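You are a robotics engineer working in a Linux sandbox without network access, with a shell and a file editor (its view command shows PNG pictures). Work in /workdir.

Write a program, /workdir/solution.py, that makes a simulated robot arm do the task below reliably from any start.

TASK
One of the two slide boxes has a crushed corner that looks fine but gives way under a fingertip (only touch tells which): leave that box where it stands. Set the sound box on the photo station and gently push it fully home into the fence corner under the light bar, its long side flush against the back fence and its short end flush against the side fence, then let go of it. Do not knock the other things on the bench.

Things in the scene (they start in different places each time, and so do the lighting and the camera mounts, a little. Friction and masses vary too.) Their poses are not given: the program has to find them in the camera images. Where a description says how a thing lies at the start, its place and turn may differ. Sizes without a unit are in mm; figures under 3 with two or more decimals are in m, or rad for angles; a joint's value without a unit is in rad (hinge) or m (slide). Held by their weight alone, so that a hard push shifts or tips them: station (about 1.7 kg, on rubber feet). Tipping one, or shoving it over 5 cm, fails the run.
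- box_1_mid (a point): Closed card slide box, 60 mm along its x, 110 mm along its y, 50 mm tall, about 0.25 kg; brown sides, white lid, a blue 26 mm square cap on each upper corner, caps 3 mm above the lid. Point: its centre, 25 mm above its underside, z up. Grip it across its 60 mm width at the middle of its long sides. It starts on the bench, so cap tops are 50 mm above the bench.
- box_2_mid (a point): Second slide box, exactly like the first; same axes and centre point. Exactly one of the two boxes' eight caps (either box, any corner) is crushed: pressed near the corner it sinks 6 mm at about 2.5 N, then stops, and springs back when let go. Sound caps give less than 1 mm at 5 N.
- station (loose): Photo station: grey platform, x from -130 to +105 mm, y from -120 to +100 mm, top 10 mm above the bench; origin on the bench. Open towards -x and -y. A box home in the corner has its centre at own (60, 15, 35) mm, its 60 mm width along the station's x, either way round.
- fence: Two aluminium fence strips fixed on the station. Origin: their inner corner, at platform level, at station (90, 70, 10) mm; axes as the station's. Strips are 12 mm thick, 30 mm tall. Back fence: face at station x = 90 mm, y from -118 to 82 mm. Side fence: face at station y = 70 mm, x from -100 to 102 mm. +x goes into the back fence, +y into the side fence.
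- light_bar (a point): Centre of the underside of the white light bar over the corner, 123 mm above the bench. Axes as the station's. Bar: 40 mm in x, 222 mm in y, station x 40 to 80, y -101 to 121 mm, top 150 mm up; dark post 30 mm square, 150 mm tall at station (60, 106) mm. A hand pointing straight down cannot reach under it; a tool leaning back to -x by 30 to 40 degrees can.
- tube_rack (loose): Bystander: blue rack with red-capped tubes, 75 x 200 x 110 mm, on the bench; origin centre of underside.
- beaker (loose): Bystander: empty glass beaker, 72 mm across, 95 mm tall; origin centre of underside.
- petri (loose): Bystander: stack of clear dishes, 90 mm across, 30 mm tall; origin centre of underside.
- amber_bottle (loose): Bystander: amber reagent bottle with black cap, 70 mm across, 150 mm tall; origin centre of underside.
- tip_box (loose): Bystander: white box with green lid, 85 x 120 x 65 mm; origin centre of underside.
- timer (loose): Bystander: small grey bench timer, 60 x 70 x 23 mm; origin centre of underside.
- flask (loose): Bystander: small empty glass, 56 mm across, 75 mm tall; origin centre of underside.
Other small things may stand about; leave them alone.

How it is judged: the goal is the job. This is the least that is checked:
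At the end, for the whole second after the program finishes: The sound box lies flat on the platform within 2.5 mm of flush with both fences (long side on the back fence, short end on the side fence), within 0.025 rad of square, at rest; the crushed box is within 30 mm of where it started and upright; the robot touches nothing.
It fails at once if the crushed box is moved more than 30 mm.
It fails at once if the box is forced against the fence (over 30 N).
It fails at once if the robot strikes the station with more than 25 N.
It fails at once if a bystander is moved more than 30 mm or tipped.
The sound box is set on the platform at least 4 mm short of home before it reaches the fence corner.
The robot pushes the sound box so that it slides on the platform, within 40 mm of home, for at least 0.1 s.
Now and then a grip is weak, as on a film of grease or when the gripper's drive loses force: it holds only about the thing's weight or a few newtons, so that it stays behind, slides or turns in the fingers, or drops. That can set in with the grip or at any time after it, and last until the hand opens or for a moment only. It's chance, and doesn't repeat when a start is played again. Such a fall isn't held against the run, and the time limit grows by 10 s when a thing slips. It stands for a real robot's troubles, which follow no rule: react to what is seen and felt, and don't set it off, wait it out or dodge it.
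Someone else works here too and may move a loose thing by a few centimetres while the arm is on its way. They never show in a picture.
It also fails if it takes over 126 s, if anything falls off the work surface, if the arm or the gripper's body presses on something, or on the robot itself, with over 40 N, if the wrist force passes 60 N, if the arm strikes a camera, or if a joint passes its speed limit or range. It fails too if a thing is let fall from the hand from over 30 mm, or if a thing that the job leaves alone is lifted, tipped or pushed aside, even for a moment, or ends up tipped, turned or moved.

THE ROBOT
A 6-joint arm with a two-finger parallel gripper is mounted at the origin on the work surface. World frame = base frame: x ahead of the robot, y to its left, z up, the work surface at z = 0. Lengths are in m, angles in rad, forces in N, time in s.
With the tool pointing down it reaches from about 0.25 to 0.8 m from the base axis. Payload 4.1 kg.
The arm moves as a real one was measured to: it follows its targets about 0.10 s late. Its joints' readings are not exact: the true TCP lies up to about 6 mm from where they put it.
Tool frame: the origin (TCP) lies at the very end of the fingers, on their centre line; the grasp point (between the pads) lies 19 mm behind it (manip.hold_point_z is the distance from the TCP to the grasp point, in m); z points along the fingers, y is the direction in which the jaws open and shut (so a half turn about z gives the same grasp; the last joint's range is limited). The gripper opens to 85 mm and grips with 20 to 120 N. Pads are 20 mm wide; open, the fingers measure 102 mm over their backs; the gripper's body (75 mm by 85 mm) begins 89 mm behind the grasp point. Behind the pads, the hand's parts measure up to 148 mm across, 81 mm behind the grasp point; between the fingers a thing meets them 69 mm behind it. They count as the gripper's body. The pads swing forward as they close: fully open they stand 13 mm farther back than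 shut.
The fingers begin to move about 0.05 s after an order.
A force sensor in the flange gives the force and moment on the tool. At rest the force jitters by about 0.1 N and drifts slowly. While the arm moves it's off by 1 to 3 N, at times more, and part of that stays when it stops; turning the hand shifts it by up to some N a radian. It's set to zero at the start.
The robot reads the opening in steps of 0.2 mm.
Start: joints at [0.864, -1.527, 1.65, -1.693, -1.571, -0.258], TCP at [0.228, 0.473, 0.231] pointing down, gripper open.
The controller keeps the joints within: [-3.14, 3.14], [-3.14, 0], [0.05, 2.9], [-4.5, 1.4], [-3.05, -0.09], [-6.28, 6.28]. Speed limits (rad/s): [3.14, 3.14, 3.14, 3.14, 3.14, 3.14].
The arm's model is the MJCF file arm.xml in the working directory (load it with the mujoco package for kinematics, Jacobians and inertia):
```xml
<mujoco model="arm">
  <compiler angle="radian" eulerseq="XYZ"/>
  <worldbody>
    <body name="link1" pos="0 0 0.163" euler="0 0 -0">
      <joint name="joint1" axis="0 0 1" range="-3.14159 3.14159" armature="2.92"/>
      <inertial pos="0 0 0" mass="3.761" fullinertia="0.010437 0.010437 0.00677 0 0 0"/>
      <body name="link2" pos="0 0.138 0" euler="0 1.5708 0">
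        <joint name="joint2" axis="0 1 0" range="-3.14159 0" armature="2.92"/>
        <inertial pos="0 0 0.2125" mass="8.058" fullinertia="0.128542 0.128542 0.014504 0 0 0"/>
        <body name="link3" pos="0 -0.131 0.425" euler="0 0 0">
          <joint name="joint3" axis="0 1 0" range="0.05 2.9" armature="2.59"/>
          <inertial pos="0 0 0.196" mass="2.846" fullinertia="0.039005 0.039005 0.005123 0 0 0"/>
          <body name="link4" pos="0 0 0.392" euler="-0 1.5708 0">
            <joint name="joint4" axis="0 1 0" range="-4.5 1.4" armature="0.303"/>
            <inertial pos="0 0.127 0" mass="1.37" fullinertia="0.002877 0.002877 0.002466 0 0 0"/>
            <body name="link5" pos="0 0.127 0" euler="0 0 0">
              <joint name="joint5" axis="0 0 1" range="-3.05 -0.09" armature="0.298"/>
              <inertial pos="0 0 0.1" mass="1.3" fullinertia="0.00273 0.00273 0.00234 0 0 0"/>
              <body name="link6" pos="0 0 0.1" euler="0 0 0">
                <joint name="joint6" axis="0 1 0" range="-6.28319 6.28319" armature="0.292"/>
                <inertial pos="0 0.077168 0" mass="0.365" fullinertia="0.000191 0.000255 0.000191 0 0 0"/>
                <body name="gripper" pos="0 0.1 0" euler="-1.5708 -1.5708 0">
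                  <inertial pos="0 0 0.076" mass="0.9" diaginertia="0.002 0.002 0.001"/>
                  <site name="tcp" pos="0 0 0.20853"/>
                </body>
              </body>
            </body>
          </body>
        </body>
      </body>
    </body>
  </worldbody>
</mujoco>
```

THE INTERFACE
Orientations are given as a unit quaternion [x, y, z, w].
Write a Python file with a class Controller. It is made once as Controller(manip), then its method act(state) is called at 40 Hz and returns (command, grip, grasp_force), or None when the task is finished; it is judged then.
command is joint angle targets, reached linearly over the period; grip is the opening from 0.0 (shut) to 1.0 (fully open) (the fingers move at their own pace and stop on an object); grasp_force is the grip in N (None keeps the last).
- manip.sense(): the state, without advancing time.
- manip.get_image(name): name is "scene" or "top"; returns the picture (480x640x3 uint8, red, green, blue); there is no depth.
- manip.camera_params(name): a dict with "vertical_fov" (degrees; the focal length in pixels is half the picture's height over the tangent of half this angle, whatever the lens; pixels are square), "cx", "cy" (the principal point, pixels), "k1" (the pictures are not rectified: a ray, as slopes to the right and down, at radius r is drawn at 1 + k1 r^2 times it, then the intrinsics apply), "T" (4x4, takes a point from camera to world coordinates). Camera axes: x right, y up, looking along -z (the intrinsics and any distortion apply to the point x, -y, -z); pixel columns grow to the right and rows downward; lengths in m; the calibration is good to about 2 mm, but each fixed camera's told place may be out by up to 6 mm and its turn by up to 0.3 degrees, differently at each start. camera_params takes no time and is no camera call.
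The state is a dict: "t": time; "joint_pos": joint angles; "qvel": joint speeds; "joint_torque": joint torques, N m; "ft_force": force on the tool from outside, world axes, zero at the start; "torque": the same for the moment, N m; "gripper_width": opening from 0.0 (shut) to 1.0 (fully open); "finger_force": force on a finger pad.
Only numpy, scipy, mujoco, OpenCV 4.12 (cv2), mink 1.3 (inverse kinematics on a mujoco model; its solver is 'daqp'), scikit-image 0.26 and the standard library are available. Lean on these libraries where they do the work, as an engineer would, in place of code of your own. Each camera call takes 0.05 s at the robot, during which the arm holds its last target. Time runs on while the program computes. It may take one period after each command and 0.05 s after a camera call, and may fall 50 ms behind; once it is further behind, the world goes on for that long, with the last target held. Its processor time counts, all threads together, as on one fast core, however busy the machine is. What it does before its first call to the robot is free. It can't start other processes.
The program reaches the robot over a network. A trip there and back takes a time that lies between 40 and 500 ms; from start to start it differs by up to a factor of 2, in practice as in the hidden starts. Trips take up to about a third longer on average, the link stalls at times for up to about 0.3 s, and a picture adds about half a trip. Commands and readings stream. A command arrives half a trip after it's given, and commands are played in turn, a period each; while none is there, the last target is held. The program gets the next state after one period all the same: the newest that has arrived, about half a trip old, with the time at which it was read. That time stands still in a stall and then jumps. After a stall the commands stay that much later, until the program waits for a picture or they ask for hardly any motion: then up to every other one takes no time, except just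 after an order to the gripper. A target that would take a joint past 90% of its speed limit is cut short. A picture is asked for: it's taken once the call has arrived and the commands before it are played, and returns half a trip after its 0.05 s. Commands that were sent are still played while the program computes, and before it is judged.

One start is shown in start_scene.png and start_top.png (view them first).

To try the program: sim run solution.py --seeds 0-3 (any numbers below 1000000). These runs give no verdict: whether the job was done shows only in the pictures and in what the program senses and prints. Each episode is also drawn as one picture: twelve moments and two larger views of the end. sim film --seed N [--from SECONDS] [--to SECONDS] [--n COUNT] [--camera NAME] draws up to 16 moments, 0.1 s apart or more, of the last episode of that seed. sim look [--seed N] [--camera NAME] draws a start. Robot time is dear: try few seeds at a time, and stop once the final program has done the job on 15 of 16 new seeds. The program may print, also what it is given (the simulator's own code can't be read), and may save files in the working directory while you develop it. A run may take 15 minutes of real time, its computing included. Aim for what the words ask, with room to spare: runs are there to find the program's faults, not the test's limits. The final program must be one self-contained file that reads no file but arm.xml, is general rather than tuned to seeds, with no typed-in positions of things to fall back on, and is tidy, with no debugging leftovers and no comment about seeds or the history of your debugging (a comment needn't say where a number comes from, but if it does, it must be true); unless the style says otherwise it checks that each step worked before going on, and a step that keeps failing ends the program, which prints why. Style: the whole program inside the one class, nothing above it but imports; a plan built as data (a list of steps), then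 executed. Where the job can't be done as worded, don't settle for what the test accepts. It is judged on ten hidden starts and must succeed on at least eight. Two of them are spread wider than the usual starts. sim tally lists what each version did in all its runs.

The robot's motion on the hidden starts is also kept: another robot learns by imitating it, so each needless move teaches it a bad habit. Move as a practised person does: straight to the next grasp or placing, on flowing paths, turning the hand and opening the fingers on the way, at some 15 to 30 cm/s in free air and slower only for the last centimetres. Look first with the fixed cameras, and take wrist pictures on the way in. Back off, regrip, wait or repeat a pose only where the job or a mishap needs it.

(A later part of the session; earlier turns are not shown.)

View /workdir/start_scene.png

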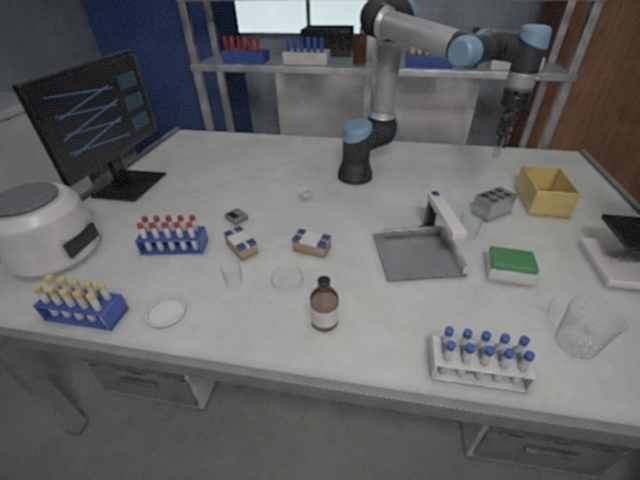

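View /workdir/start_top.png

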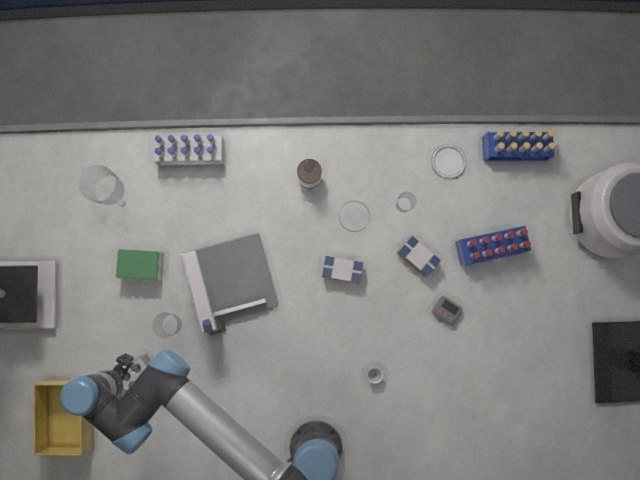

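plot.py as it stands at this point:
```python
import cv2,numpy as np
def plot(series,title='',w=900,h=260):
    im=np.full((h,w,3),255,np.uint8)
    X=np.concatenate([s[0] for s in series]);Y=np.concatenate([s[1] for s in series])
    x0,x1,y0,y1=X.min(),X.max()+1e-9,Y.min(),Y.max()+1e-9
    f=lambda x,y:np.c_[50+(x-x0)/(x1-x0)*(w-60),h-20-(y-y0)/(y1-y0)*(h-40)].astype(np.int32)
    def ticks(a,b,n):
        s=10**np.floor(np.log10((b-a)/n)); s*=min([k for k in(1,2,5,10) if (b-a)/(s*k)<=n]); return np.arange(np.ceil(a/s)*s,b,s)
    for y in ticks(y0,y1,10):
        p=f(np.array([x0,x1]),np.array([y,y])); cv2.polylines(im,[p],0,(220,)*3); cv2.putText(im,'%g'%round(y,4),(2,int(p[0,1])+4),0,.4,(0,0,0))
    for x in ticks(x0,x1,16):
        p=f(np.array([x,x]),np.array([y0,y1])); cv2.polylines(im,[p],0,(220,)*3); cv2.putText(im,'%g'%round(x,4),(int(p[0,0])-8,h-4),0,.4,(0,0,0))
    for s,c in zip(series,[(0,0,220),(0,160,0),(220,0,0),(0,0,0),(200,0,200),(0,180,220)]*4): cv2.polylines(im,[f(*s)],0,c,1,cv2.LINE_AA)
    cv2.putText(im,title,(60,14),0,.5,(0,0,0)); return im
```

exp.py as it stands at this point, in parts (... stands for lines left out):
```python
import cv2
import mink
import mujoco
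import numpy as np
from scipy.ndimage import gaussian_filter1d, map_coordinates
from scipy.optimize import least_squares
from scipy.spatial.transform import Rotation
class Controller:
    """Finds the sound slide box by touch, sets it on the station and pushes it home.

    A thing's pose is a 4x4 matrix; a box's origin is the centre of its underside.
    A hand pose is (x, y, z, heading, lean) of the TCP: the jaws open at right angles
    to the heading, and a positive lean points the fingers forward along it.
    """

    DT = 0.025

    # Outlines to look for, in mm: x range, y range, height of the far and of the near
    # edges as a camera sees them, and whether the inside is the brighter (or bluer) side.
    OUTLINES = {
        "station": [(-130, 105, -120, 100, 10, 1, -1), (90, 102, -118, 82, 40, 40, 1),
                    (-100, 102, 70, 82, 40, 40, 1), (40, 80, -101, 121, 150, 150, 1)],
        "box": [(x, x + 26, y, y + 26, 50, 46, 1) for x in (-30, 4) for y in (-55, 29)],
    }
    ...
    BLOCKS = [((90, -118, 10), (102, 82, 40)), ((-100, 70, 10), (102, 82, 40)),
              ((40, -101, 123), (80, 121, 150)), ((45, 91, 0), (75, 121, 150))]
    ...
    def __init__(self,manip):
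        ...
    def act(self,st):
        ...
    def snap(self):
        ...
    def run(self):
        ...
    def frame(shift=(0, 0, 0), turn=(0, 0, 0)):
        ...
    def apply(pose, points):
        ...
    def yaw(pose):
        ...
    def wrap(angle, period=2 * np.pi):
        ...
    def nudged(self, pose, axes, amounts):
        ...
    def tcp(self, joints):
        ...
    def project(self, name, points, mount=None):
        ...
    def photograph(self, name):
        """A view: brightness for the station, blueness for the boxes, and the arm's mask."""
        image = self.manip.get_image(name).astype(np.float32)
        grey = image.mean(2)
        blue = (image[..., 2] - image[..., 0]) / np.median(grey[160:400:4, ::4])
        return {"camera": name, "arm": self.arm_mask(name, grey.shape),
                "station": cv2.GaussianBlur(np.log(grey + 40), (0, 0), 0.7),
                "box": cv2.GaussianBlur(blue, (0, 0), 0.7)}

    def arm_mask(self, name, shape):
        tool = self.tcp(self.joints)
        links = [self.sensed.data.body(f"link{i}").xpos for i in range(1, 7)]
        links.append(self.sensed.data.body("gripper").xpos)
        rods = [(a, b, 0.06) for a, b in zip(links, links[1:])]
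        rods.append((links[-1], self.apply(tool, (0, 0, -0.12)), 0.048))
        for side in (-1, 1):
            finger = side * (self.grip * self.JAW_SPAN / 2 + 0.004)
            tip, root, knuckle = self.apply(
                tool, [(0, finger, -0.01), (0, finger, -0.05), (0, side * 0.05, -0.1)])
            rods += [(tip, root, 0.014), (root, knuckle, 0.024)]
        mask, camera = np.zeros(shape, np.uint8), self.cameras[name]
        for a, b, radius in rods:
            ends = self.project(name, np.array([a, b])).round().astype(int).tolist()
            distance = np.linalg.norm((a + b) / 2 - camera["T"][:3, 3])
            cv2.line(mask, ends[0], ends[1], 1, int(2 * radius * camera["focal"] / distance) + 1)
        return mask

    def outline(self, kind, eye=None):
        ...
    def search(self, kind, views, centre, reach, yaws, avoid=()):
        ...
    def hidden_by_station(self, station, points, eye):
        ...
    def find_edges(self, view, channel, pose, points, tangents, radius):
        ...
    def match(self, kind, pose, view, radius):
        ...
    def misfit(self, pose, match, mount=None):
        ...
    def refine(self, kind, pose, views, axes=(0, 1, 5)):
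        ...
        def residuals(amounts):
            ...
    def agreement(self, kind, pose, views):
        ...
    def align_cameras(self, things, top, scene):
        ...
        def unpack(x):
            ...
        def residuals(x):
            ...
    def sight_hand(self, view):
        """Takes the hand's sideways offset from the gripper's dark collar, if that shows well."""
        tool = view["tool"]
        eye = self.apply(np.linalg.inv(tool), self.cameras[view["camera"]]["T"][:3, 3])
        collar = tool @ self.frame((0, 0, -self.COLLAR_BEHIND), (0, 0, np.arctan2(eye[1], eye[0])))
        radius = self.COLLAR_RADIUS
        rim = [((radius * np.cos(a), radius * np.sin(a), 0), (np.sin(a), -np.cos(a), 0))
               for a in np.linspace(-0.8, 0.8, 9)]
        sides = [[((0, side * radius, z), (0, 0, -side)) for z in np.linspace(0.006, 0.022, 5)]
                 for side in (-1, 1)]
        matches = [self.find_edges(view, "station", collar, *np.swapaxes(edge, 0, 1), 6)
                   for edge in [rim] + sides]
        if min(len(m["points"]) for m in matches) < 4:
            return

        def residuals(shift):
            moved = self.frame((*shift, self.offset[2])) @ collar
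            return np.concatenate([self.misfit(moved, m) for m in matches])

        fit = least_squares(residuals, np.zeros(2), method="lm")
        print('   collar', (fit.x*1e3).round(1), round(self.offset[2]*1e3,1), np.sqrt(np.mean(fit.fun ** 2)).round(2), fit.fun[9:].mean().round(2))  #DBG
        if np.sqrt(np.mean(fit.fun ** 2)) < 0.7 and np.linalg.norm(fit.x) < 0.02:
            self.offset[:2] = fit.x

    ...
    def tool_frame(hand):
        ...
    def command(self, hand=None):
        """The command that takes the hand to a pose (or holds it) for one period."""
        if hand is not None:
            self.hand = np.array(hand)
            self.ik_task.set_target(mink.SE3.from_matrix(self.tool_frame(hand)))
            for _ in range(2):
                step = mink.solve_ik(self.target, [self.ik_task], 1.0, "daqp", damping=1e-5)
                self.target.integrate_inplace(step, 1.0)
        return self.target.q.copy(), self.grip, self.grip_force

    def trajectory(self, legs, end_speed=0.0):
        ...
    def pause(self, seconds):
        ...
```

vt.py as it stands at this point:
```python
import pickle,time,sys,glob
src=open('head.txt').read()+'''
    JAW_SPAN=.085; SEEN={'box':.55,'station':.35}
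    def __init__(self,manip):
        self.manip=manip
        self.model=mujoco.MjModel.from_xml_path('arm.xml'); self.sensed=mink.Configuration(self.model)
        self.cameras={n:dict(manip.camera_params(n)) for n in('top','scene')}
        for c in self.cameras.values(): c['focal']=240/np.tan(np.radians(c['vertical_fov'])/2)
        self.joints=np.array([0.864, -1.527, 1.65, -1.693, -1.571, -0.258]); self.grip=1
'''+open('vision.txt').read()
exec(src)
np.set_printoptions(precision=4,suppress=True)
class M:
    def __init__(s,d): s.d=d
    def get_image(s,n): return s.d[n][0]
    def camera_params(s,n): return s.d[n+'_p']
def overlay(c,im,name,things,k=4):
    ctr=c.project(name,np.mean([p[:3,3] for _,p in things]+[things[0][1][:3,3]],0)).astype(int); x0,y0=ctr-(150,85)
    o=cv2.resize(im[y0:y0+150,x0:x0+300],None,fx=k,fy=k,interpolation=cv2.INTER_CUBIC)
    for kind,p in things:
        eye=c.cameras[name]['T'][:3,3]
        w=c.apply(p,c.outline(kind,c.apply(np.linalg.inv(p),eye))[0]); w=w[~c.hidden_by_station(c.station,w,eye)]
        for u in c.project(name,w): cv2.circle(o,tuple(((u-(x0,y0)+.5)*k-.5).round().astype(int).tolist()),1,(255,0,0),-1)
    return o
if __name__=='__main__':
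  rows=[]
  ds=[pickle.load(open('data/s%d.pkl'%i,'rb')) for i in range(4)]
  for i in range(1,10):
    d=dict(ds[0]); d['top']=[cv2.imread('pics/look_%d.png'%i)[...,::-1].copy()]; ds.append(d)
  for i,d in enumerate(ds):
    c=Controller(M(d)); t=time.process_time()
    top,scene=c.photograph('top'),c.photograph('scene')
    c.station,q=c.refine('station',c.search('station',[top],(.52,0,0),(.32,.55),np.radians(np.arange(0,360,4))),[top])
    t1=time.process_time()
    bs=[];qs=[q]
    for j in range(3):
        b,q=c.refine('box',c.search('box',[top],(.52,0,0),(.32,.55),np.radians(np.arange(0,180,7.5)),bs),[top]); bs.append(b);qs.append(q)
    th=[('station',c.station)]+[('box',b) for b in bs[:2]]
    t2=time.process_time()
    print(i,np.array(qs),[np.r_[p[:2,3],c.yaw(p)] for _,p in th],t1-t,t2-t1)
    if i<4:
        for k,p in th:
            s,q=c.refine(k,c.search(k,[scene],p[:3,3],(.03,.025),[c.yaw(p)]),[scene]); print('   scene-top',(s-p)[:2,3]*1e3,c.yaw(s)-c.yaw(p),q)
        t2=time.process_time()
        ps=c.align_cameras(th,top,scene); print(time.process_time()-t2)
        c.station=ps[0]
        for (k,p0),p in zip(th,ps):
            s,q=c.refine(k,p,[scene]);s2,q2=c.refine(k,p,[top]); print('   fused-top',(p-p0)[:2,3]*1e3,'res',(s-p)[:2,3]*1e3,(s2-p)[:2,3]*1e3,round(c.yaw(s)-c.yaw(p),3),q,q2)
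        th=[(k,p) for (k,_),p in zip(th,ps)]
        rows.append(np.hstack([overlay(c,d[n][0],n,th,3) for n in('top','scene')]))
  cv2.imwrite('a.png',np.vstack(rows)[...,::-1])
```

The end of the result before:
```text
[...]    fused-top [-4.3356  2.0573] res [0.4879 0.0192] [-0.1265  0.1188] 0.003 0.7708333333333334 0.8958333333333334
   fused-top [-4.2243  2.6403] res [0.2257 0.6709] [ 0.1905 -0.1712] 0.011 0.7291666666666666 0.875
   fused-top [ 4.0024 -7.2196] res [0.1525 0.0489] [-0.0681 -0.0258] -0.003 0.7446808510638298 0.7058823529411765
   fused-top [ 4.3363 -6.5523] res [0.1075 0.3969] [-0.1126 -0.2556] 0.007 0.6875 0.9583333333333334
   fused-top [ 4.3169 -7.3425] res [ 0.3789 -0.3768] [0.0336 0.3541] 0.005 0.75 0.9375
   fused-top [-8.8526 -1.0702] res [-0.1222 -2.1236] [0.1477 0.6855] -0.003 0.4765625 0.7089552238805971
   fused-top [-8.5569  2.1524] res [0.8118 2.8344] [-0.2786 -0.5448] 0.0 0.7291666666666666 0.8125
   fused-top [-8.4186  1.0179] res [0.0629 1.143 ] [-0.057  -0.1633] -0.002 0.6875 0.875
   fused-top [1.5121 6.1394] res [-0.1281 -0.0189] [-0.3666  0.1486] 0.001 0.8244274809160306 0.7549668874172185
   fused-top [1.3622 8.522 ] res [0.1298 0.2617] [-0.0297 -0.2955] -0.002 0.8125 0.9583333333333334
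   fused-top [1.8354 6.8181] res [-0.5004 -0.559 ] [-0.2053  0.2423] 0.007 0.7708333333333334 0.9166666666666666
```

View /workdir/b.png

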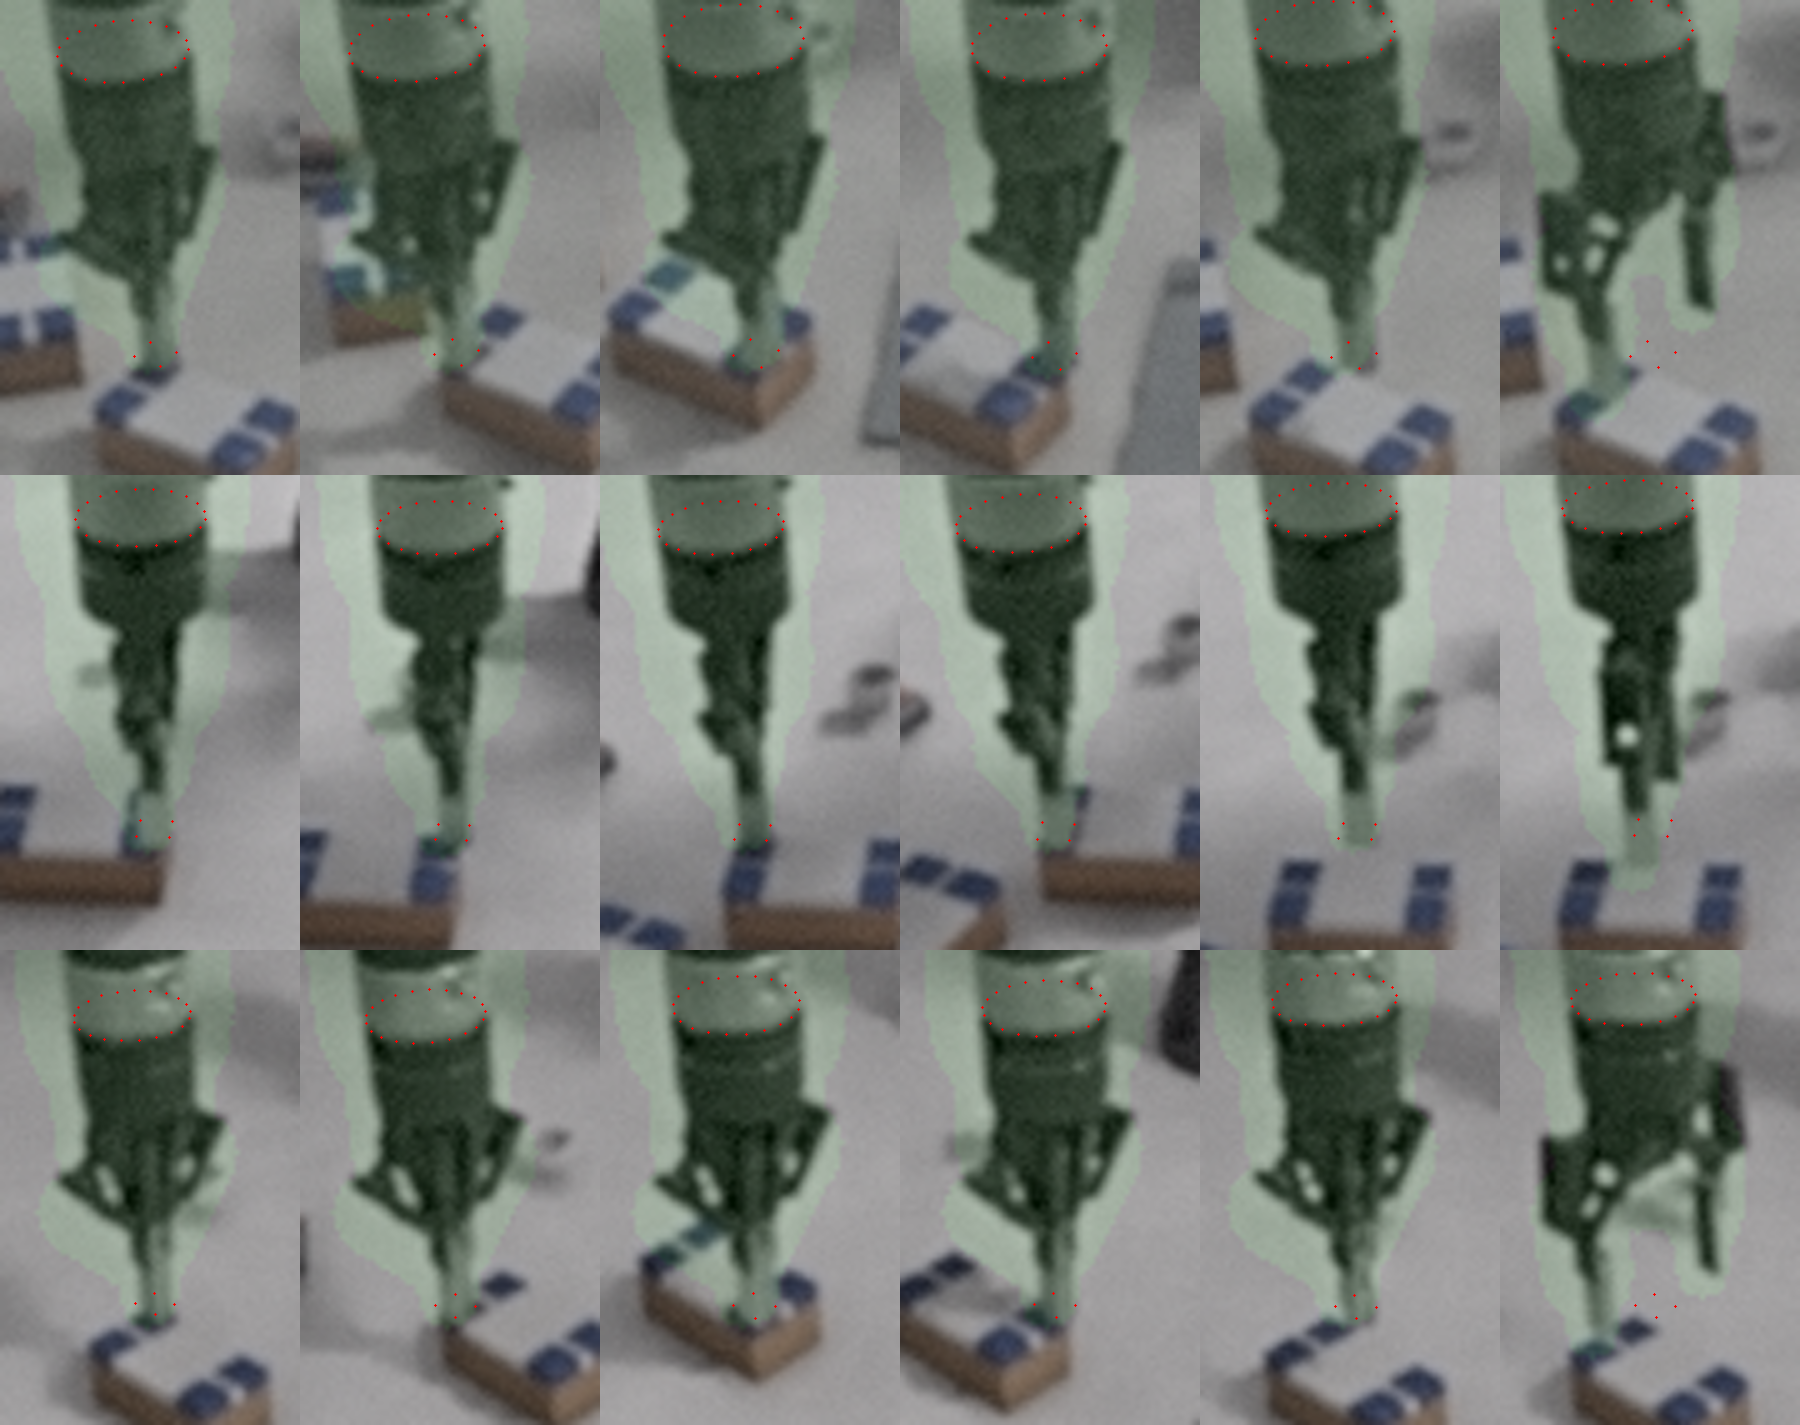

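```bash
cd /workdir; sed -i -E "s/50, 4[0-9], 1\)/50, 43, 1)/" head.txt
python - <<'E'
s=open('head.txt').read()
s="from collections import Counter, deque\n\n"+s
s=s.replace('''    DT = 0.025
''','''    class Mishap(Exception):
        """A step did not have its intended result."""

    DT = 0.025
    TRIES = 3
    FAST, NEAR, PUSH, CREEP = 0.28, 0.15, 0.06, 0.0025  # m/s
    ACCELERATION = 0.7
    # Contact is stiff and its news arrives late, so when feeling for something the target
    # stays at most this far ahead of the last position read.
    LEAD = 0.0008

    JAW_SPAN, GRIP_FORCE = 0.085, 40.0
    COLLAR_BEHIND, COLLAR_RADIUS = 0.214, 0.035  # upper rim of the gripper's dark body
    BOX_TOP, GRASP_HEIGHT, SINK = 0.05, 0.011, 0.006
    PLATFORM = 0.01
    # In the station's frame: home, and where an upright hand is still clear of the light bar.
    HOME, LANDING = np.array([0.06, 0.015]), np.array([-0.055, 0.0])
    LEAN = np.radians(38)

    SEEN = {"box": 0.52, "station": 0.35}  # share of an outline that must match the picture
''')
open('head.txt','w').write(s)
s=open('vision.txt').read()
a=s.index("        def residuals(shift):")
s=s[:a]+'''        height, doubt = (self.offset[2], 0.0003) if self.height_felt else (0.0, 0.003)

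        def residuals(offset):
            moved = self.frame(offset) @ collar
            prior = (offset - (0, 0, height)) / (0.005, 0.005, doubt)
            return np.concatenate([prior] + [self.misfit(moved, m) for m in matches])

        fit = least_squares(residuals, self.offset, method="lm")
        print('   collar', (fit.x*1e3).round(1), np.sqrt(np.mean(fit.fun[3:] ** 2)).round(2))  #DBG
        if np.sqrt(np.mean(fit.fun[3:] ** 2)) < 0.7 and np.linalg.norm(fit.x) < 0.02:
            self.offset = fit.x
'''
s=s.replace('''            return

        height,''','''            return
        height,''').replace("hand's sideways offset","hand's offset")
s=s.replace('''        tool = view["tool"]
''','''        tool = self.tool_frame(self.hand)
''').replace("tool = self.tcp(self.joints)","tool = self.tcp(self.target.q)")
s+='''
    def track(self, kind, pose, views, avoid=()):
        """Finds a thing again, which someone may have moved a little."""
        yaws = self.yaw(pose) + np.radians(np.arange(-32, 33, 4))
        rough = self.search(kind, views, pose[:3, 3], (0.07, 0.07), yaws, avoid)
        found, share = max((self.refine(kind, start, views) for start in (pose, rough)),
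                           key=lambda fit: fit[1])
        print('   track', kind, ((found-pose)[:3,3]*1e3).round(1), round(self.wrap(self.yaw(found)-self.yaw(pose)),3), round(share,2))  #DBG
        if share < self.SEEN[kind]:
            raise self.Mishap(f"the {kind} is not to be seen where it was")
        return found

    def shifted(self, before, after):
        change = np.linalg.inv(before) @ after
        return np.linalg.norm(change[:3, 3]) > 0.007 or abs(self.yaw(change)) > 0.06

    def track_station(self, scene):
        seen = self.track("station", self.station, [scene])
        if self.shifted(self.station, seen):
            self.station = self.track("station", seen, [scene, self.photograph("top")])

    def box_in_hand(self, scene):
        """How far the held box has sunk in the fingers, and how far it has turned nose up."""
        gripped = self.frame(self.offset) @ self.tool_frame(self.hand) @ self.frame(
            (0, 0, self.GRASP_HEIGHT), np.pi * np.sqrt(0.5) * np.ones(3) * (1, 1, 0))
        starts = [gripped @ self.frame((0, 0, 0.03), (pitch, 0, 0)) @ self.frame((0, 0, -0.03 - sag))
                  for sag in np.arange(0, 0.036, 0.005) for pitch in np.linspace(-0.6, 0.6, 9)]
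        starts.sort(key=lambda pose: -len(self.match("box", pose, scene, 2)["points"]))
        seen, share = max((self.refine("box", pose, [scene], (0, 2, 3))
                           for pose in [gripped] + starts[:3]), key=lambda fit: fit[1])
        slip = np.linalg.inv(gripped) @ seen
        print('   in hand', (slip[:3,3]*1e3).round(1), round(-np.arcsin(slip[2, 1]),3), round(share,2))  #DBG
        if share < self.SEEN["box"]:
            return 0.03, 0.0  # unseen, so allow for its hanging from the very fingertips
        return max(0.0, -slip[2, 3]), -np.arcsin(slip[2, 1])

    def crossing_height(self, goal):
        """A height that clears the glassware, and the amber bottle or red tubes if they are near."""
        warm = cv2.erode((self.overview["box"] < -0.13).astype(np.uint8), np.ones((4, 4), np.uint8))
        route = np.linspace((*self.hand[:2], 0.11), (*goal[:2], 0.11), 20)
        pixels = self.project("top", route)
        gaps = map_coordinates(cv2.distanceTransform(1 - warm, cv2.DIST_L2, 3), pixels.T[::-1],
                               order=1)
        camera = self.cameras["top"]
        gap = gaps.min() * (camera["T"][2, 3] - 0.11) / camera["focal"]
        print('   gap to tall', round(gap,3))  #DBG
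        return 0.175 if gap < 0.09 else 0.1
'''
s=s.replace("np.pi * np.sqrt(0.5) * np.ones(3) * (1, 1, 0)","np.pi * np.sqrt([0.5, 0.5, 0])")
s=s.replace('''        blue = (image[..., 2] - image[..., 0]) / np.median(grey[160:400:4, ::4])
''','''        bench = np.median(image[160:360:4, ::4], axis=(0, 1))
        blue = image[..., 2] / bench[2] - image[..., 0] / bench[0]
''')
open('vision.txt','w').write(s)
s=open('motion.txt').read().replace("self.grip, self.grip_force","self.grip, self.GRIP_FORCE")
s+='''
    def look(self):
        """Lets the arm come to rest and gives the scene camera's view."""
        yield from self.pause(0.125)
        return self.photograph("scene")

    def hand_at(self, thing, point, heading=0.0, lean=0.0):
        """The hand pose for a point and heading on a thing, whichever way round is nearer."""
        heading += self.yaw(thing)
        turn = self.wrap(heading - self.hand[3], np.pi)
        if abs(self.target.q[5] - turn) > 5.0 and abs(turn) > 0.5:
            turn += np.copysign(np.pi, self.target.q[5])
        chosen = self.hand[3] + turn
        return np.r_[self.apply(thing, point) - self.offset, chosen, lean * np.cos(chosen - heading)]

    def arch(self, goal, height):
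        """Legs that rise to a height, cross to above the goal and come down to it."""
        up, over = self.hand.copy(), goal.copy()
        up[2], over[2] = height, height
        legs = [(up, self.FAST, 0.04)] if height > self.hand[2] + 0.005 else []
        if height > goal[2] + 0.005:
            legs.append((over, self.FAST, 0.06))
        return legs + [(goal, self.FAST, 0)]

    def width(self):
        return self.state["gripper_width"] * self.JAW_SPAN

    def check_hold(self):
        if self.holding and self.width() < 0.05:
            self.holding = False
            raise self.Mishap("the box slipped out of the fingers")

    def move(self, legs):
        for hand in self.trajectory(legs):
            self.check_hold()
            yield self.command(hand)

    def feel(self, legs, direction, reach, pace=1.0):
        """Follows the legs, then creeps on in a direction until something firm resists.

        Gives rows of (distance crept, resisting force), or None if nothing is within reach.
        """
        origin, crept = legs[-1][0], 0.0
        approach = deque(self.trajectory(legs, self.CREEP * pace))
        unloaded, trace = deque(maxlen=16), []
        for _ in range(len(approach) + round((3 + 3 * reach / self.CREEP) / self.DT)):
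            self.check_hold()
            moved = self.tcp(self.state["joint_pos"])[:3, 3] - origin[:3]
            depth, force = moved @ direction, -self.state["ft_force"] @ direction
            on_line = np.linalg.norm(moved - depth * direction) < 0.005
            if not on_line or depth < 0.0005 or not unloaded:
                unloaded.append(force)
            if on_line:
                trace.append((depth, force - np.median(unloaded)))
                if trace[-1][1] > (4.2 if depth > -0.0003 else 7.0):
                    print('   felt', round(depth*1e3,2), 't', self.state['t'])  #DBG
                    return np.array(trace)
                if depth > reach:
                    break
            if approach:
                yield self.command(approach.popleft())
            else:
                allowed = max(depth, 0) * on_line + self.LEAD * pace
                crept += np.clip(allowed - crept, 0, self.CREEP * pace * self.DT)
                yield self.command(origin + np.r_[crept * direction, 0, 0])
        return None
'''
open('motion.txt','w').write(s)
E
cat > task.txt <<'E'

    def __init__(self, manip):
        cv2.setNumThreads(1)
        self.manip = manip
        model = mujoco.MjModel.from_xml_path("arm.xml")
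        self.sensed, self.target = mink.Configuration(model), mink.Configuration(model)
        self.ik_task = mink.FrameTask("tcp", "site", position_cost=1.0, orientation_cost=0.3)
        self.cameras = {name: dict(manip.camera_params(name)) for name in ("top", "scene")}
        for camera in self.cameras.values():
            camera["focal"] = 240 / np.tan(np.radians(camera["vertical_fov"]) / 2)
        self.state = self.hand = self.overview = None
        self.station = self.box = self.other_box = None
        self.grip, self.holding = 1.0, False
        # Where the hand is seen and felt to be, less where its joints put it.
        self.offset, self.height_felt = np.zeros(3), False

        # A step is (name, action, plan to follow if it fails); without one it is tried again.
        recover = [("find the box again", self.find_again, None)]
        self.fetching = [("pick up the sound box", self.pick, recover),
                         ("carry it to the station", self.carry, recover),
                         ("set it down", self.set_down, recover)]
        self.pushing = [("push it to the back fence", self.push_to_back_fence, recover),
                        ("push it to the side fence", self.push_to_side_fence, recover),
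                        ("withdraw and check", self.withdraw, recover)]
        plan = [("survey the bench", self.survey, None),
                ("feel for the crushed corner", self.probe, None)] + self.fetching + self.pushing
        self.commands = self.execute(plan)

    def act(self, state):
        self.state = state
        if self.hand is None:
            self.target.update(state["joint_pos"])
            tool = self.tcp(state["joint_pos"])
            self.hand = np.r_[tool[:3, 3], np.arctan2(-tool[0, 1], tool[1, 1]), 0]
        return next(self.commands, None)

    def execute(self, plan):
        """Runs the steps in turn. An action yields commands and may return further steps."""
        failures = Counter()
        while plan:
            name, action, fallback = plan[0]
            self.tag = name; print(round(self.state['t'],1), name)  #DBG
            try:
                further = yield from action()
                plan = (further or []) + plan[1:]
            except self.Mishap as mishap:
                failures[name] += 1
                print(f"Could not {name}: {mishap}.")
                if failures[name] >= self.TRIES:
                    print(f"Giving up after {self.TRIES} tries.")
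                    return
                if fallback and not self.holding:
                    plan = fallback
        print("The sound box is home in the fence corner.")

    # --------------------------------------------------------------------- steps

    def survey(self):
        top, scene = self.photograph("top"), self.photograph("scene")
        workspace = (0.52, 0, 0), (0.34, 0.6)
        rough = self.search("station", [top], *workspace, np.radians(np.arange(0, 360, 4)))
        self.station, share = self.refine("station", rough, [top])
        if share < self.SEEN["station"]:
            raise self.Mishap("the station is not to be seen")
        boxes = []
        for _ in range(2):
            rough = self.search("box", [top], *workspace, np.radians(np.arange(0, 180, 6)), boxes)
            box, share = self.refine("box", rough, [top])
            if share < self.SEEN["box"]:
                raise self.Mishap("two boxes are not to be seen")
            boxes.append(box)
        things = [("station", self.station)] + [("box", box) for box in boxes]
        self.station, *boxes = self.align_cameras(things, top, scene)
        self.box, self.other_box = sorted(
            boxes, key=lambda box: np.linalg.norm(box[:2, 3] - self.hand[:2]))
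        print('  ', [np.r_[p[:2,3], self.yaw(p)].round(3) for p in (self.station, self.box, self.other_box)])  #DBG
        self.overview = top
        yield self.command()

    def probe(self):
        """Presses the nearer box's caps until one gives way; if none does, it is the sound box."""
        self.grip = 0.0
        eye = self.apply(np.linalg.inv(self.box), self.cameras["scene"]["T"][:3, 3])
        x, y = np.copysign((0.022, 0.047), -eye[:2])  # from this corner the hand hides no cap
        hover = self.hand_at(self.box, (x, y, self.BOX_TOP + 0.03), np.pi / 2)
        yield from self.move(self.arch(hover, np.clip(self.hand[2], hover[2], 0.19)))
        scene = yield from self.look()
        self.box = self.track("box", self.box, [scene], [self.other_box])
        self.sight_hand(scene)
        stops = []
        for corner in ((x, y), (-x, y), (-x, -y), (x, -y)):
            stop, springy = yield from self.press(corner, 0.0015 if stops else 0.007)
            if not stops:
                self.offset[2] = self.BOX_TOP - self.SINK * springy - stop
                self.height_felt = True
                self.sight_hand(scene)
            stops.append(stop)
            if springy or np.ptp(stops) > 0.7 * self.SINK:
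                self.box, self.other_box = self.other_box, self.box
                return
        if np.ptp(stops) > 0.3 * self.SINK:
            raise self.Mishap("one cap is neither firm nor clearly crushed")

    def press(self, corner, gap):
        """Presses one cap: the hand's height at the firm stop, and whether a spring came first."""
        above = self.hand_at(self.box, (*corner, self.BOX_TOP + 0.014), np.pi / 2)
        start = self.hand_at(self.box, (*corner, self.BOX_TOP + gap), np.pi / 2)
        if not self.height_felt:
            start[2] = self.BOX_TOP + gap
        legs = [(above, self.NEAR, 0.008), (start, self.PUSH, 0)]
        if self.hand[2] < above[2]:
            legs.insert(0, (np.r_[self.hand[:2], above[2:]], self.NEAR, 0.008))
        trace = yield from self.feel(legs, np.array([0, 0, -1.0]), 2 * gap + self.SINK + 0.001)
        if trace is None:
            raise self.Mishap("the fingertip missed a cap")
        short = trace[-1, 0] - trace[:, 0]
        before_stop = trace[(short > 0.0008) & (short < 0.003) & (trace[:, 0] > 0.002), 1]
        print('   cap', round((start[2]-trace[-1,0])*1e3,2), len(before_stop), np.round(np.median(before_stop),2) if len(before_stop) else '')  #DBG
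        return start[2] - trace[-1, 0], len(before_stop) > 10 and np.median(before_stop) > 1.1

    def pick(self):
        self.grip = 1.0
        hover = self.hand_at(self.box, (0, 0, self.BOX_TOP + 0.035), np.pi / 2)
        far = np.linalg.norm(hover[:2] - self.hand[:2]) > 0.08
        height = max(self.crossing_height(hover), min(self.hand[2], 0.19)) if far else hover[2]
        yield from self.move(self.arch(hover, height))
        scene = yield from self.look()
        self.sight_hand(scene)
        if self.level(self.box):
            self.box = self.track("box", self.box, [scene], [self.other_box])
        pitch = np.arcsin(self.box[2, 1])
        above, grasp = (self.hand_at(self.box, (0, 0, z), np.pi / 2, pitch)
                        for z in (self.BOX_TOP + 0.015, self.GRASP_HEIGHT))
        yield from self.move([(above, self.NEAR, 0.015), (grasp, self.NEAR, 0)])
        self.grip = 0.0
        widths = deque(maxlen=4)
        for command in self.pause(2.0):
            yield command
            if not widths or self.state["t"] > widths[-1][0]:
                widths.append((self.state["t"], self.width()))
            if self.width() < 0.075 and np.ptp(widths, axis=0)[1] < 0.0005:
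                break
        print('   width', self.width(), self.state['finger_force'])  #DBG
        if abs(self.width() - 0.06) > 0.005:
            self.grip = 1.0
            yield from self.pause(0.6)
            raise self.Mishap("the fingers did not close on the box's width")
        self.holding = True

    def carry(self):
        hover = self.hand_at(self.station, (*(self.LANDING - (0.015, 0)), 0), np.pi / 2)
        hover[2] += self.crossing_height(hover) + self.GRASP_HEIGHT
        yield from self.move(self.arch(hover, hover[2]))

    def set_down(self):
        scene = yield from self.look()
        self.track_station(scene)
        sag, pitch = self.box_in_hand(scene)
        lean = -pitch if abs(pitch) > 0.06 else 0.0
        gap = 0.003 + sag + 0.055 * abs(pitch + lean) + 0.01 * abs(lean)
        above, start = (self.hand_at(self.station, (*self.LANDING, z), np.pi / 2)
                        for z in self.PLATFORM + self.GRASP_HEIGHT + gap + np.array([0.04, 0]))
        above[4] = start[4] = lean
        trace = yield from self.feel([(above, self.NEAR, 0.02), (start, self.NEAR, 0)],
                                     np.array([0, 0, -1.0]), gap + 0.005)
        if trace is not None:
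            yield self.command(start - (0, 0, trace[-1, 0], 0, 0))
        self.grip, self.holding = 1.0, False
        scene = yield from self.look()
        expected = self.station @ self.frame((*self.LANDING, self.PLATFORM))
        self.box = self.track("box", expected, [scene])
        self.sight_hand(scene)
        print('   jaw-axis check', round(self.station[:3,0]@(self.box[:3,3]-self.hand[:3]-self.offset)*1e3,1))  #DBG
        if not self.pushable():
            raise self.Mishap("the box does not stand squarely on the platform")

    def push_to_back_fence(self):
        """Two spread fingertips push the long side; the hand leans back as it nears the bar."""
        x, y, skew = self.box_on_station()

        def behind(face, z=0.027):
            lean = np.interp(face, (-0.095, 0.0), (0.15, self.LEAN))
            front = 0.011 * np.cos(lean) - 0.003 * np.sin(lean)
            return self.hand_at(self.station, (face - front, y, z), 0, lean)

        clear, home = x - 0.043 - 0.04 * abs(skew), self.HOME[0] - 0.03
        entry = behind(min(clear, -0.09), 0.078)
        entry[2] = max(entry[2], self.hand[2])
        if self.hand[2] < entry[2]:
            legs = [(np.r_[self.hand[:2], entry[2], self.hand[3:]], self.FAST, 0.02)]
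        else:
            legs = []
        legs += [(entry, self.FAST, 0.015), (behind(clear), self.NEAR, 0.008)]
        if clear < -0.005:
            legs.append((behind(0.0), 1.5 * self.PUSH, 0.01))
        legs.append((behind(home - 0.006), 0.5 * self.PUSH, 0))
        self.grip_above = (0.6, entry[2] - 0.012)
        trace = yield from self.feel(legs, self.station[:3, 0], 0.016, self.SIDEWAYS)
        if trace is None or trace[-1, 0] < -0.003:
            raise self.Mishap("the back fence was not felt where it should be")
        self.offset += (0.006 - trace[-1, 0]) * self.station[:3, 0]
        self.box = self.station @ self.frame((self.HOME[0], y, self.PLATFORM))

    def push_to_side_fence(self):
        """The shut fingers push the short end, bearing a little towards the back fence."""
        def at(x, y):
            return self.hand_at(self.station, (x, y, 0.035), 0, self.LEAN)

        standoff = 0.055 + 0.0085  # half the box's length and a finger's thickness
        clear = min(self.box_on_station()[1], self.HOME[1]) - standoff - 0.014
        home = self.HOME[1] - standoff
        legs = [(self.hand - np.r_[0.012 * self.station[:3, 0], 0, 0], self.NEAR, 0.006),
                (at(0.008, clear), self.NEAR, 0.015), (at(0.055, clear), self.NEAR, 0.008),
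                (at(0.056, home - 0.008), 0.5 * self.PUSH, 0)]
        self.grip_above = (0.0, self.hand[2] + 0.0003)
        direction = self.station[:3, :3] @ (np.sin(0.08), np.cos(0.08), 0)
        trace = yield from self.feel(legs, direction, 0.02, self.SIDEWAYS)
        if trace is None or trace[-1, 0] < -0.003:
            raise self.Mishap("the side fence was not felt where it should be")

    def withdraw(self):
        free = self.hand - np.r_[0.012 * self.station[:3, 1], 0, 0]
        yield from self.move([(free, self.NEAR, 0.006), (self.drawn_back(free), self.FAST, 0)])
        views = [(yield from self.look()), self.photograph("top")]
        home = self.frame((*self.HOME, self.PLATFORM))
        self.station = self.track("station", self.station, views)
        self.box = self.track("box", self.station @ home, views)
        x, y, skew = self.box_on_station()
        print('   final', round(x*1e3-60,1), round(y*1e3-15,1), round(skew,3))  #DBG
        if max(self.HOME - (x, y)) > 0.004 or abs(skew) > 0.05:
            raise self.Mishap("the box is seen short of the corner")

    def find_again(self):
        """Finds the sound box after a mishap and plans the rest of the job from where it lies."""
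        self.grip_above = None
        aside = np.r_[0.3 * self.hand[:2] / np.linalg.norm(self.hand[:2]), 0.24, self.hand[3], 0]
        legs = [(np.r_[self.hand[:2], aside[2:]], self.FAST, 0.05), (aside, self.FAST, 0)]
        if self.hand[2] < 0.1:
            back = self.drawn_back(self.hand)
            legs[:1] = [(back, self.FAST, 0.03), (np.r_[back[:2], aside[2:]], self.FAST, 0.05)]
        yield from self.move(legs)
        views = [(yield from self.look()), self.photograph("top")]
        self.station = self.track("station", self.station, views)
        self.other_box = self.track("box", self.other_box, views)
        yaws = np.radians(np.arange(0, 180, 6))
        fits = []
        for z in (0, 0.012, 0.025):
            rough = self.search("box", views, (0.52, 0, z), (0.34, 0.6), yaws, [self.other_box])
            fits.append(self.refine("box", rough, views, range(6)))
        self.box, share = max(fits, key=lambda fit: fit[1])
        print('   again', self.box.round(3), share)  #DBG
        if share < self.SEEN["box"]:
            raise self.Mishap("it is nowhere to be seen lid up")
        for floor in (0, self.PLATFORM):
            if self.box[2, 2] > np.cos(0.08) and abs(self.box[2, 3] - floor) < 0.004:
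                self.box = self.frame((*self.box[:2, 3], floor), (0, 0, self.yaw(self.box)))
        return self.pushing if self.pushable() else self.fetching + self.pushing

    def box_on_station(self):
        local = np.linalg.inv(self.station) @ self.box
        return local[0, 3], local[1, 3], self.wrap(self.yaw(local), np.pi)

    def pushable(self):
        x, y, skew = self.box_on_station()
        return self.level(self.box) and -0.095 < x < 0.07 and -0.05 < y < 0.02 and abs(skew) < 0.35

    @staticmethod
    def level(pose):
        return pose[2, 2] > 0.9999

    def drawn_back(self, hand):
        return hand - np.r_[0.13 * self.tool_frame(hand)[:3, 2], 0, 0]
E
python - <<'E'
s=open('task.txt').read()
s=s.replace('''        # Where the hand is seen''','''        self.grip_above = None  # (opening, height): an order that waits until the hand has risen
        # Where the hand is seen''')
open('task.txt','w').write(s)
s=open('motion.txt').read()
s=s.replace('''        return self.target.q.copy()''','''        if self.grip_above and self.hand[2] >= self.grip_above[1]:
            self.grip, self.grip_above = self.grip_above[0], None
        return self.target.q.copy()''')
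open('motion.txt','w').write(s)
s=open('head.txt').read()
s=s.replace("    LEAD = 0.0008\n","    LEAD = 0.0008\n    SIDEWAYS = 1.3  # the arm is softer sideways, which allows this much more creep and lead\n")
open('head.txt','w').write(s)
E
cat head.txt task.txt motion.txt vision.txt > master.py; mkdir old; mv *.txt exp.py an1.py an2.py grab.py vt.py old/
cat > build.sh <<'E'
grep -v '#DBG' master.py > solution.py
(cat master.py; cat <<'X'

Base=Controller
class Controller(Base):
    def __init__(s,m):
        s.log=[];s.pics=[];s.tag=''
        class W:
            camera_params=staticmethod(m.camera_params); sense=staticmethod(m.sense)
            @staticmethod
            def get_image(n):
                im=m.get_image(n); s.pics.append((s.tag,n,im,s.hand.copy(),s.target.q.copy(),s.grip,s.offset.copy(),s.station,s.box)); return im
        s.key=int(m.camera_params('top')['T'][0][3]*1e7); print('key',s.key); s.raw={n:m.camera_params(n) for n in('top','scene')}
        Base.__init__(s,W)
    def act(s,st):
        c=Base.act(s,st); s.log.append((s.tag,st,s.hand.copy(),s.grip))
        if c is None:
            import pickle; pickle.dump(dict(log=s.log,pics=s.pics,cams=s.cameras,raw=s.raw,station=s.station,box=s.box),open('data/r_%d.pkl'%s.key,'wb'))
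        return c
X
) > dev.py
E
cat > tr.py <<'E'
import sys,pickle; from plot import *
rows=[]
for a in sys.argv[1:]:
    k,*w=a.split(':'); d=pickle.load(open('data/r_%s.pkl'%k,'rb')); log=d['log']
    if w: log=[l for l in log if float(w[0])<l[1]['t']<float(w[1])]
    g=lambda n:np.array([l[1][n] for l in log]); t=g('t'); F=g('ft_force')@d['station'][:3,:3]
    rows.append(plot([(t,F[:,i]) for i in range(3)]+[(t,g('gripper_width')*8.5),(t,g('finger_force')/5),(t,np.array([min(l[2][2],.15)*100 for l in log]))],k+' Fx r,Fy g,Fz b (station), width cm k, finger/5 m, z cm y',1800,400))
cv2.imwrite('a.png',np.vstack(rows))
E
sh build.sh; sim run dev.py --seeds 0-2; python tr.py 4117711 3942651 4056945
```

View /workdir/a.png

```text
seed 0: ran (43.84 s, 0.38 s of it while the program computed)
  peaks (forces smoothed over 0.04 s; joint_speed as a share of its limit): {'wrist_N': 12.26, 'joint_speed': 0.52}
  printed:
    key 4117711
    0.0 survey the bench
       [array([0.485, 0.079, 1.607]), array([ 0.561, -0.148,  2.795]), array([ 0.46 , -0.292,  1.991])]
    1.2 feel for the crushed corner
       track box [0.9 0.2 0. ] -0.021 0.77
       collar [ 2.2  3.  -1.6] 0.31
       felt 3.61 t 8.2833
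       cap 53.39 19 -0.08
       felt 7.13 t 14.2667
       cap 47.76 63 1.72
    14.3 pick up the sound box
       gap to tall 0.259
       collar [ 1.1  3.  -3.4] 0.22
       track box [0.4 0.1 0. ] -0.003 0.85
       width 0.05800204918032787 44.054658338427544
    17.8 carry it to the station
       gap to tall 0.258
    19.8 set it down
       track station [-0.3  0.6  0. ] -0.007 0.58
       in hand [-0.4 -0.  -0.5] -0.005 0.75
       felt 3.2 t 23.425
       track box [-0.8  3.   0. ] 0.027 0.7
       collar [-2.4 -0.2 -3.4] 1.87
       jaw-axis check 3.0
    23.6 push it to the back fence
       felt 6.05 t 32.7667
    32.8 push it to the side fence
       felt 9.99 t 40.25
    40.2 withdraw and check
       track station [0.  0.6 0. ] -0.007 0.8
       track box [-1.2  0.3  0. ] 0.008 0.7
       final 0.4 1.2 0.008
    The sound box is home in the fence corner.
seed 1: ran (37.73 s, 0.44 s of it while the program computed)
  peaks (forces smoothed over 0.04 s; joint_speed as a share of its limit): {'wrist_N': 12.22, 'joint_speed': 0.55}
  printed:
    key 3942651
    0.0 survey the bench
       [array([0.612, 0.148, 1.979]), array([ 0.472, -0.146,  0.065]), array([ 0.587, -0.254,  1.24 ])]
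    0.9 feel for the crushed corner
       track box [ 0.6 -0.2  0. ] 0.0 0.75
       collar [ 0.7  4.  -1.7] 0.28
       felt 4.15 t 7.5083
       cap 52.85 24 0.18
       felt 7.22 t 12.2833
       cap 47.13 44 2.08
    12.3 pick up the sound box
       gap to tall 0.217
       collar [ 1.8  4.7 -2.9] 0.32
       track box [1.  0.9 0. ] 0.003 0.75
       width 0.05800204918032787 46.322231143713
    15.6 carry it to the station
       gap to tall 0.11
    17.8 set it down
       track station [ 0.6 -0.7  0. ] 0.005 0.7
       in hand [ 3.   0.1 -1. ] -0.011 0.71
       felt 3.53 t 20.9583
       track box [-0.4  2.3  0. ] 0.005 0.72
       collar [ 0.6  5.2 -2.9] 0.75
       jaw-axis check 2.3
    21.1 push it to the back fence
       felt 5.78 t 29.0333
    29.0 push it to the side fence
       felt 7.65 t 34.3583
    34.4 withdraw and check
       track station [-0.2  0.2  0. ] 0.002 0.63
       track box [ 0.1 -0.4  0. ] -0.002 0.63
       final -0.4 0.1 -0.002
    The sound box is home in the fence corner.
seed 2: ran (47.27 s, 0.47 s of it while the program computed)
  peaks (forces smoothed over 0.04 s; joint_speed as a share of its limit): {'wrist_N': 16.94, 'joint_speed': 0.53}; upsets: ['box_1 was moved 19 mm at 9.9 s']
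  printed:
    key 4056945
    0.0 survey the bench
       [array([0.605, 0.159, 1.636]), array([ 0.464, -0.125,  2.534]), array([ 0.571, -0.306,  2.069])]
    1.3 feel for the crushed corner
       track box [0.4 1.2 0. ] -0.008 0.75
       collar [ 1.1  2.6 -0.8] 0.46
       felt 4.65 t 8.95
       cap 52.35 45 0.09
       collar [-9.4  1.1 -2.3] 1.25
       felt 7.16 t 15.075
       cap 46.69 62 1.94
    15.1 pick up the sound box
       gap to tall 0.18
       collar [ 1.7  3.8 -2.4] 0.34
       track box [17.4 -4.6  0. ] -0.004 0.6
       width 0.05800204918032787 45.60283698141575
    18.9 carry it to the station
       gap to tall 0.23
    21.2 set it down
       track station [-0.1  0.6  0. ] -0.013 0.52
       in hand [-0.1  0.  -1.1] -0.024 0.7
       felt 4.05 t 25.3917
       track box [-3.6 -1.5  0. ] 0.041 0.72
       collar [-0.6  4.  -2.4] 0.4
       jaw-axis check -1.6
    25.5 push it to the back fence
       felt 7.95 t 35.9833
    36.0 push it to the side fence
       felt 8.96 t 43.35
    43.4 withdraw and check
       track station [0.2 0.1 0. ] 0.001 0.65
       track box [0.6 1.2 0. ] -0.01 0.87
       final 1.1 -0.6 -0.01
    The sound box is home in the fence corner.
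seed 0 drawn, picture: /workdir/pics/film_10_0.png
seed 1 drawn, picture: /workdir/pics/film_10_1.png
seed 2 drawn, picture: /workdir/pics/film_10_2.png
3 run
```

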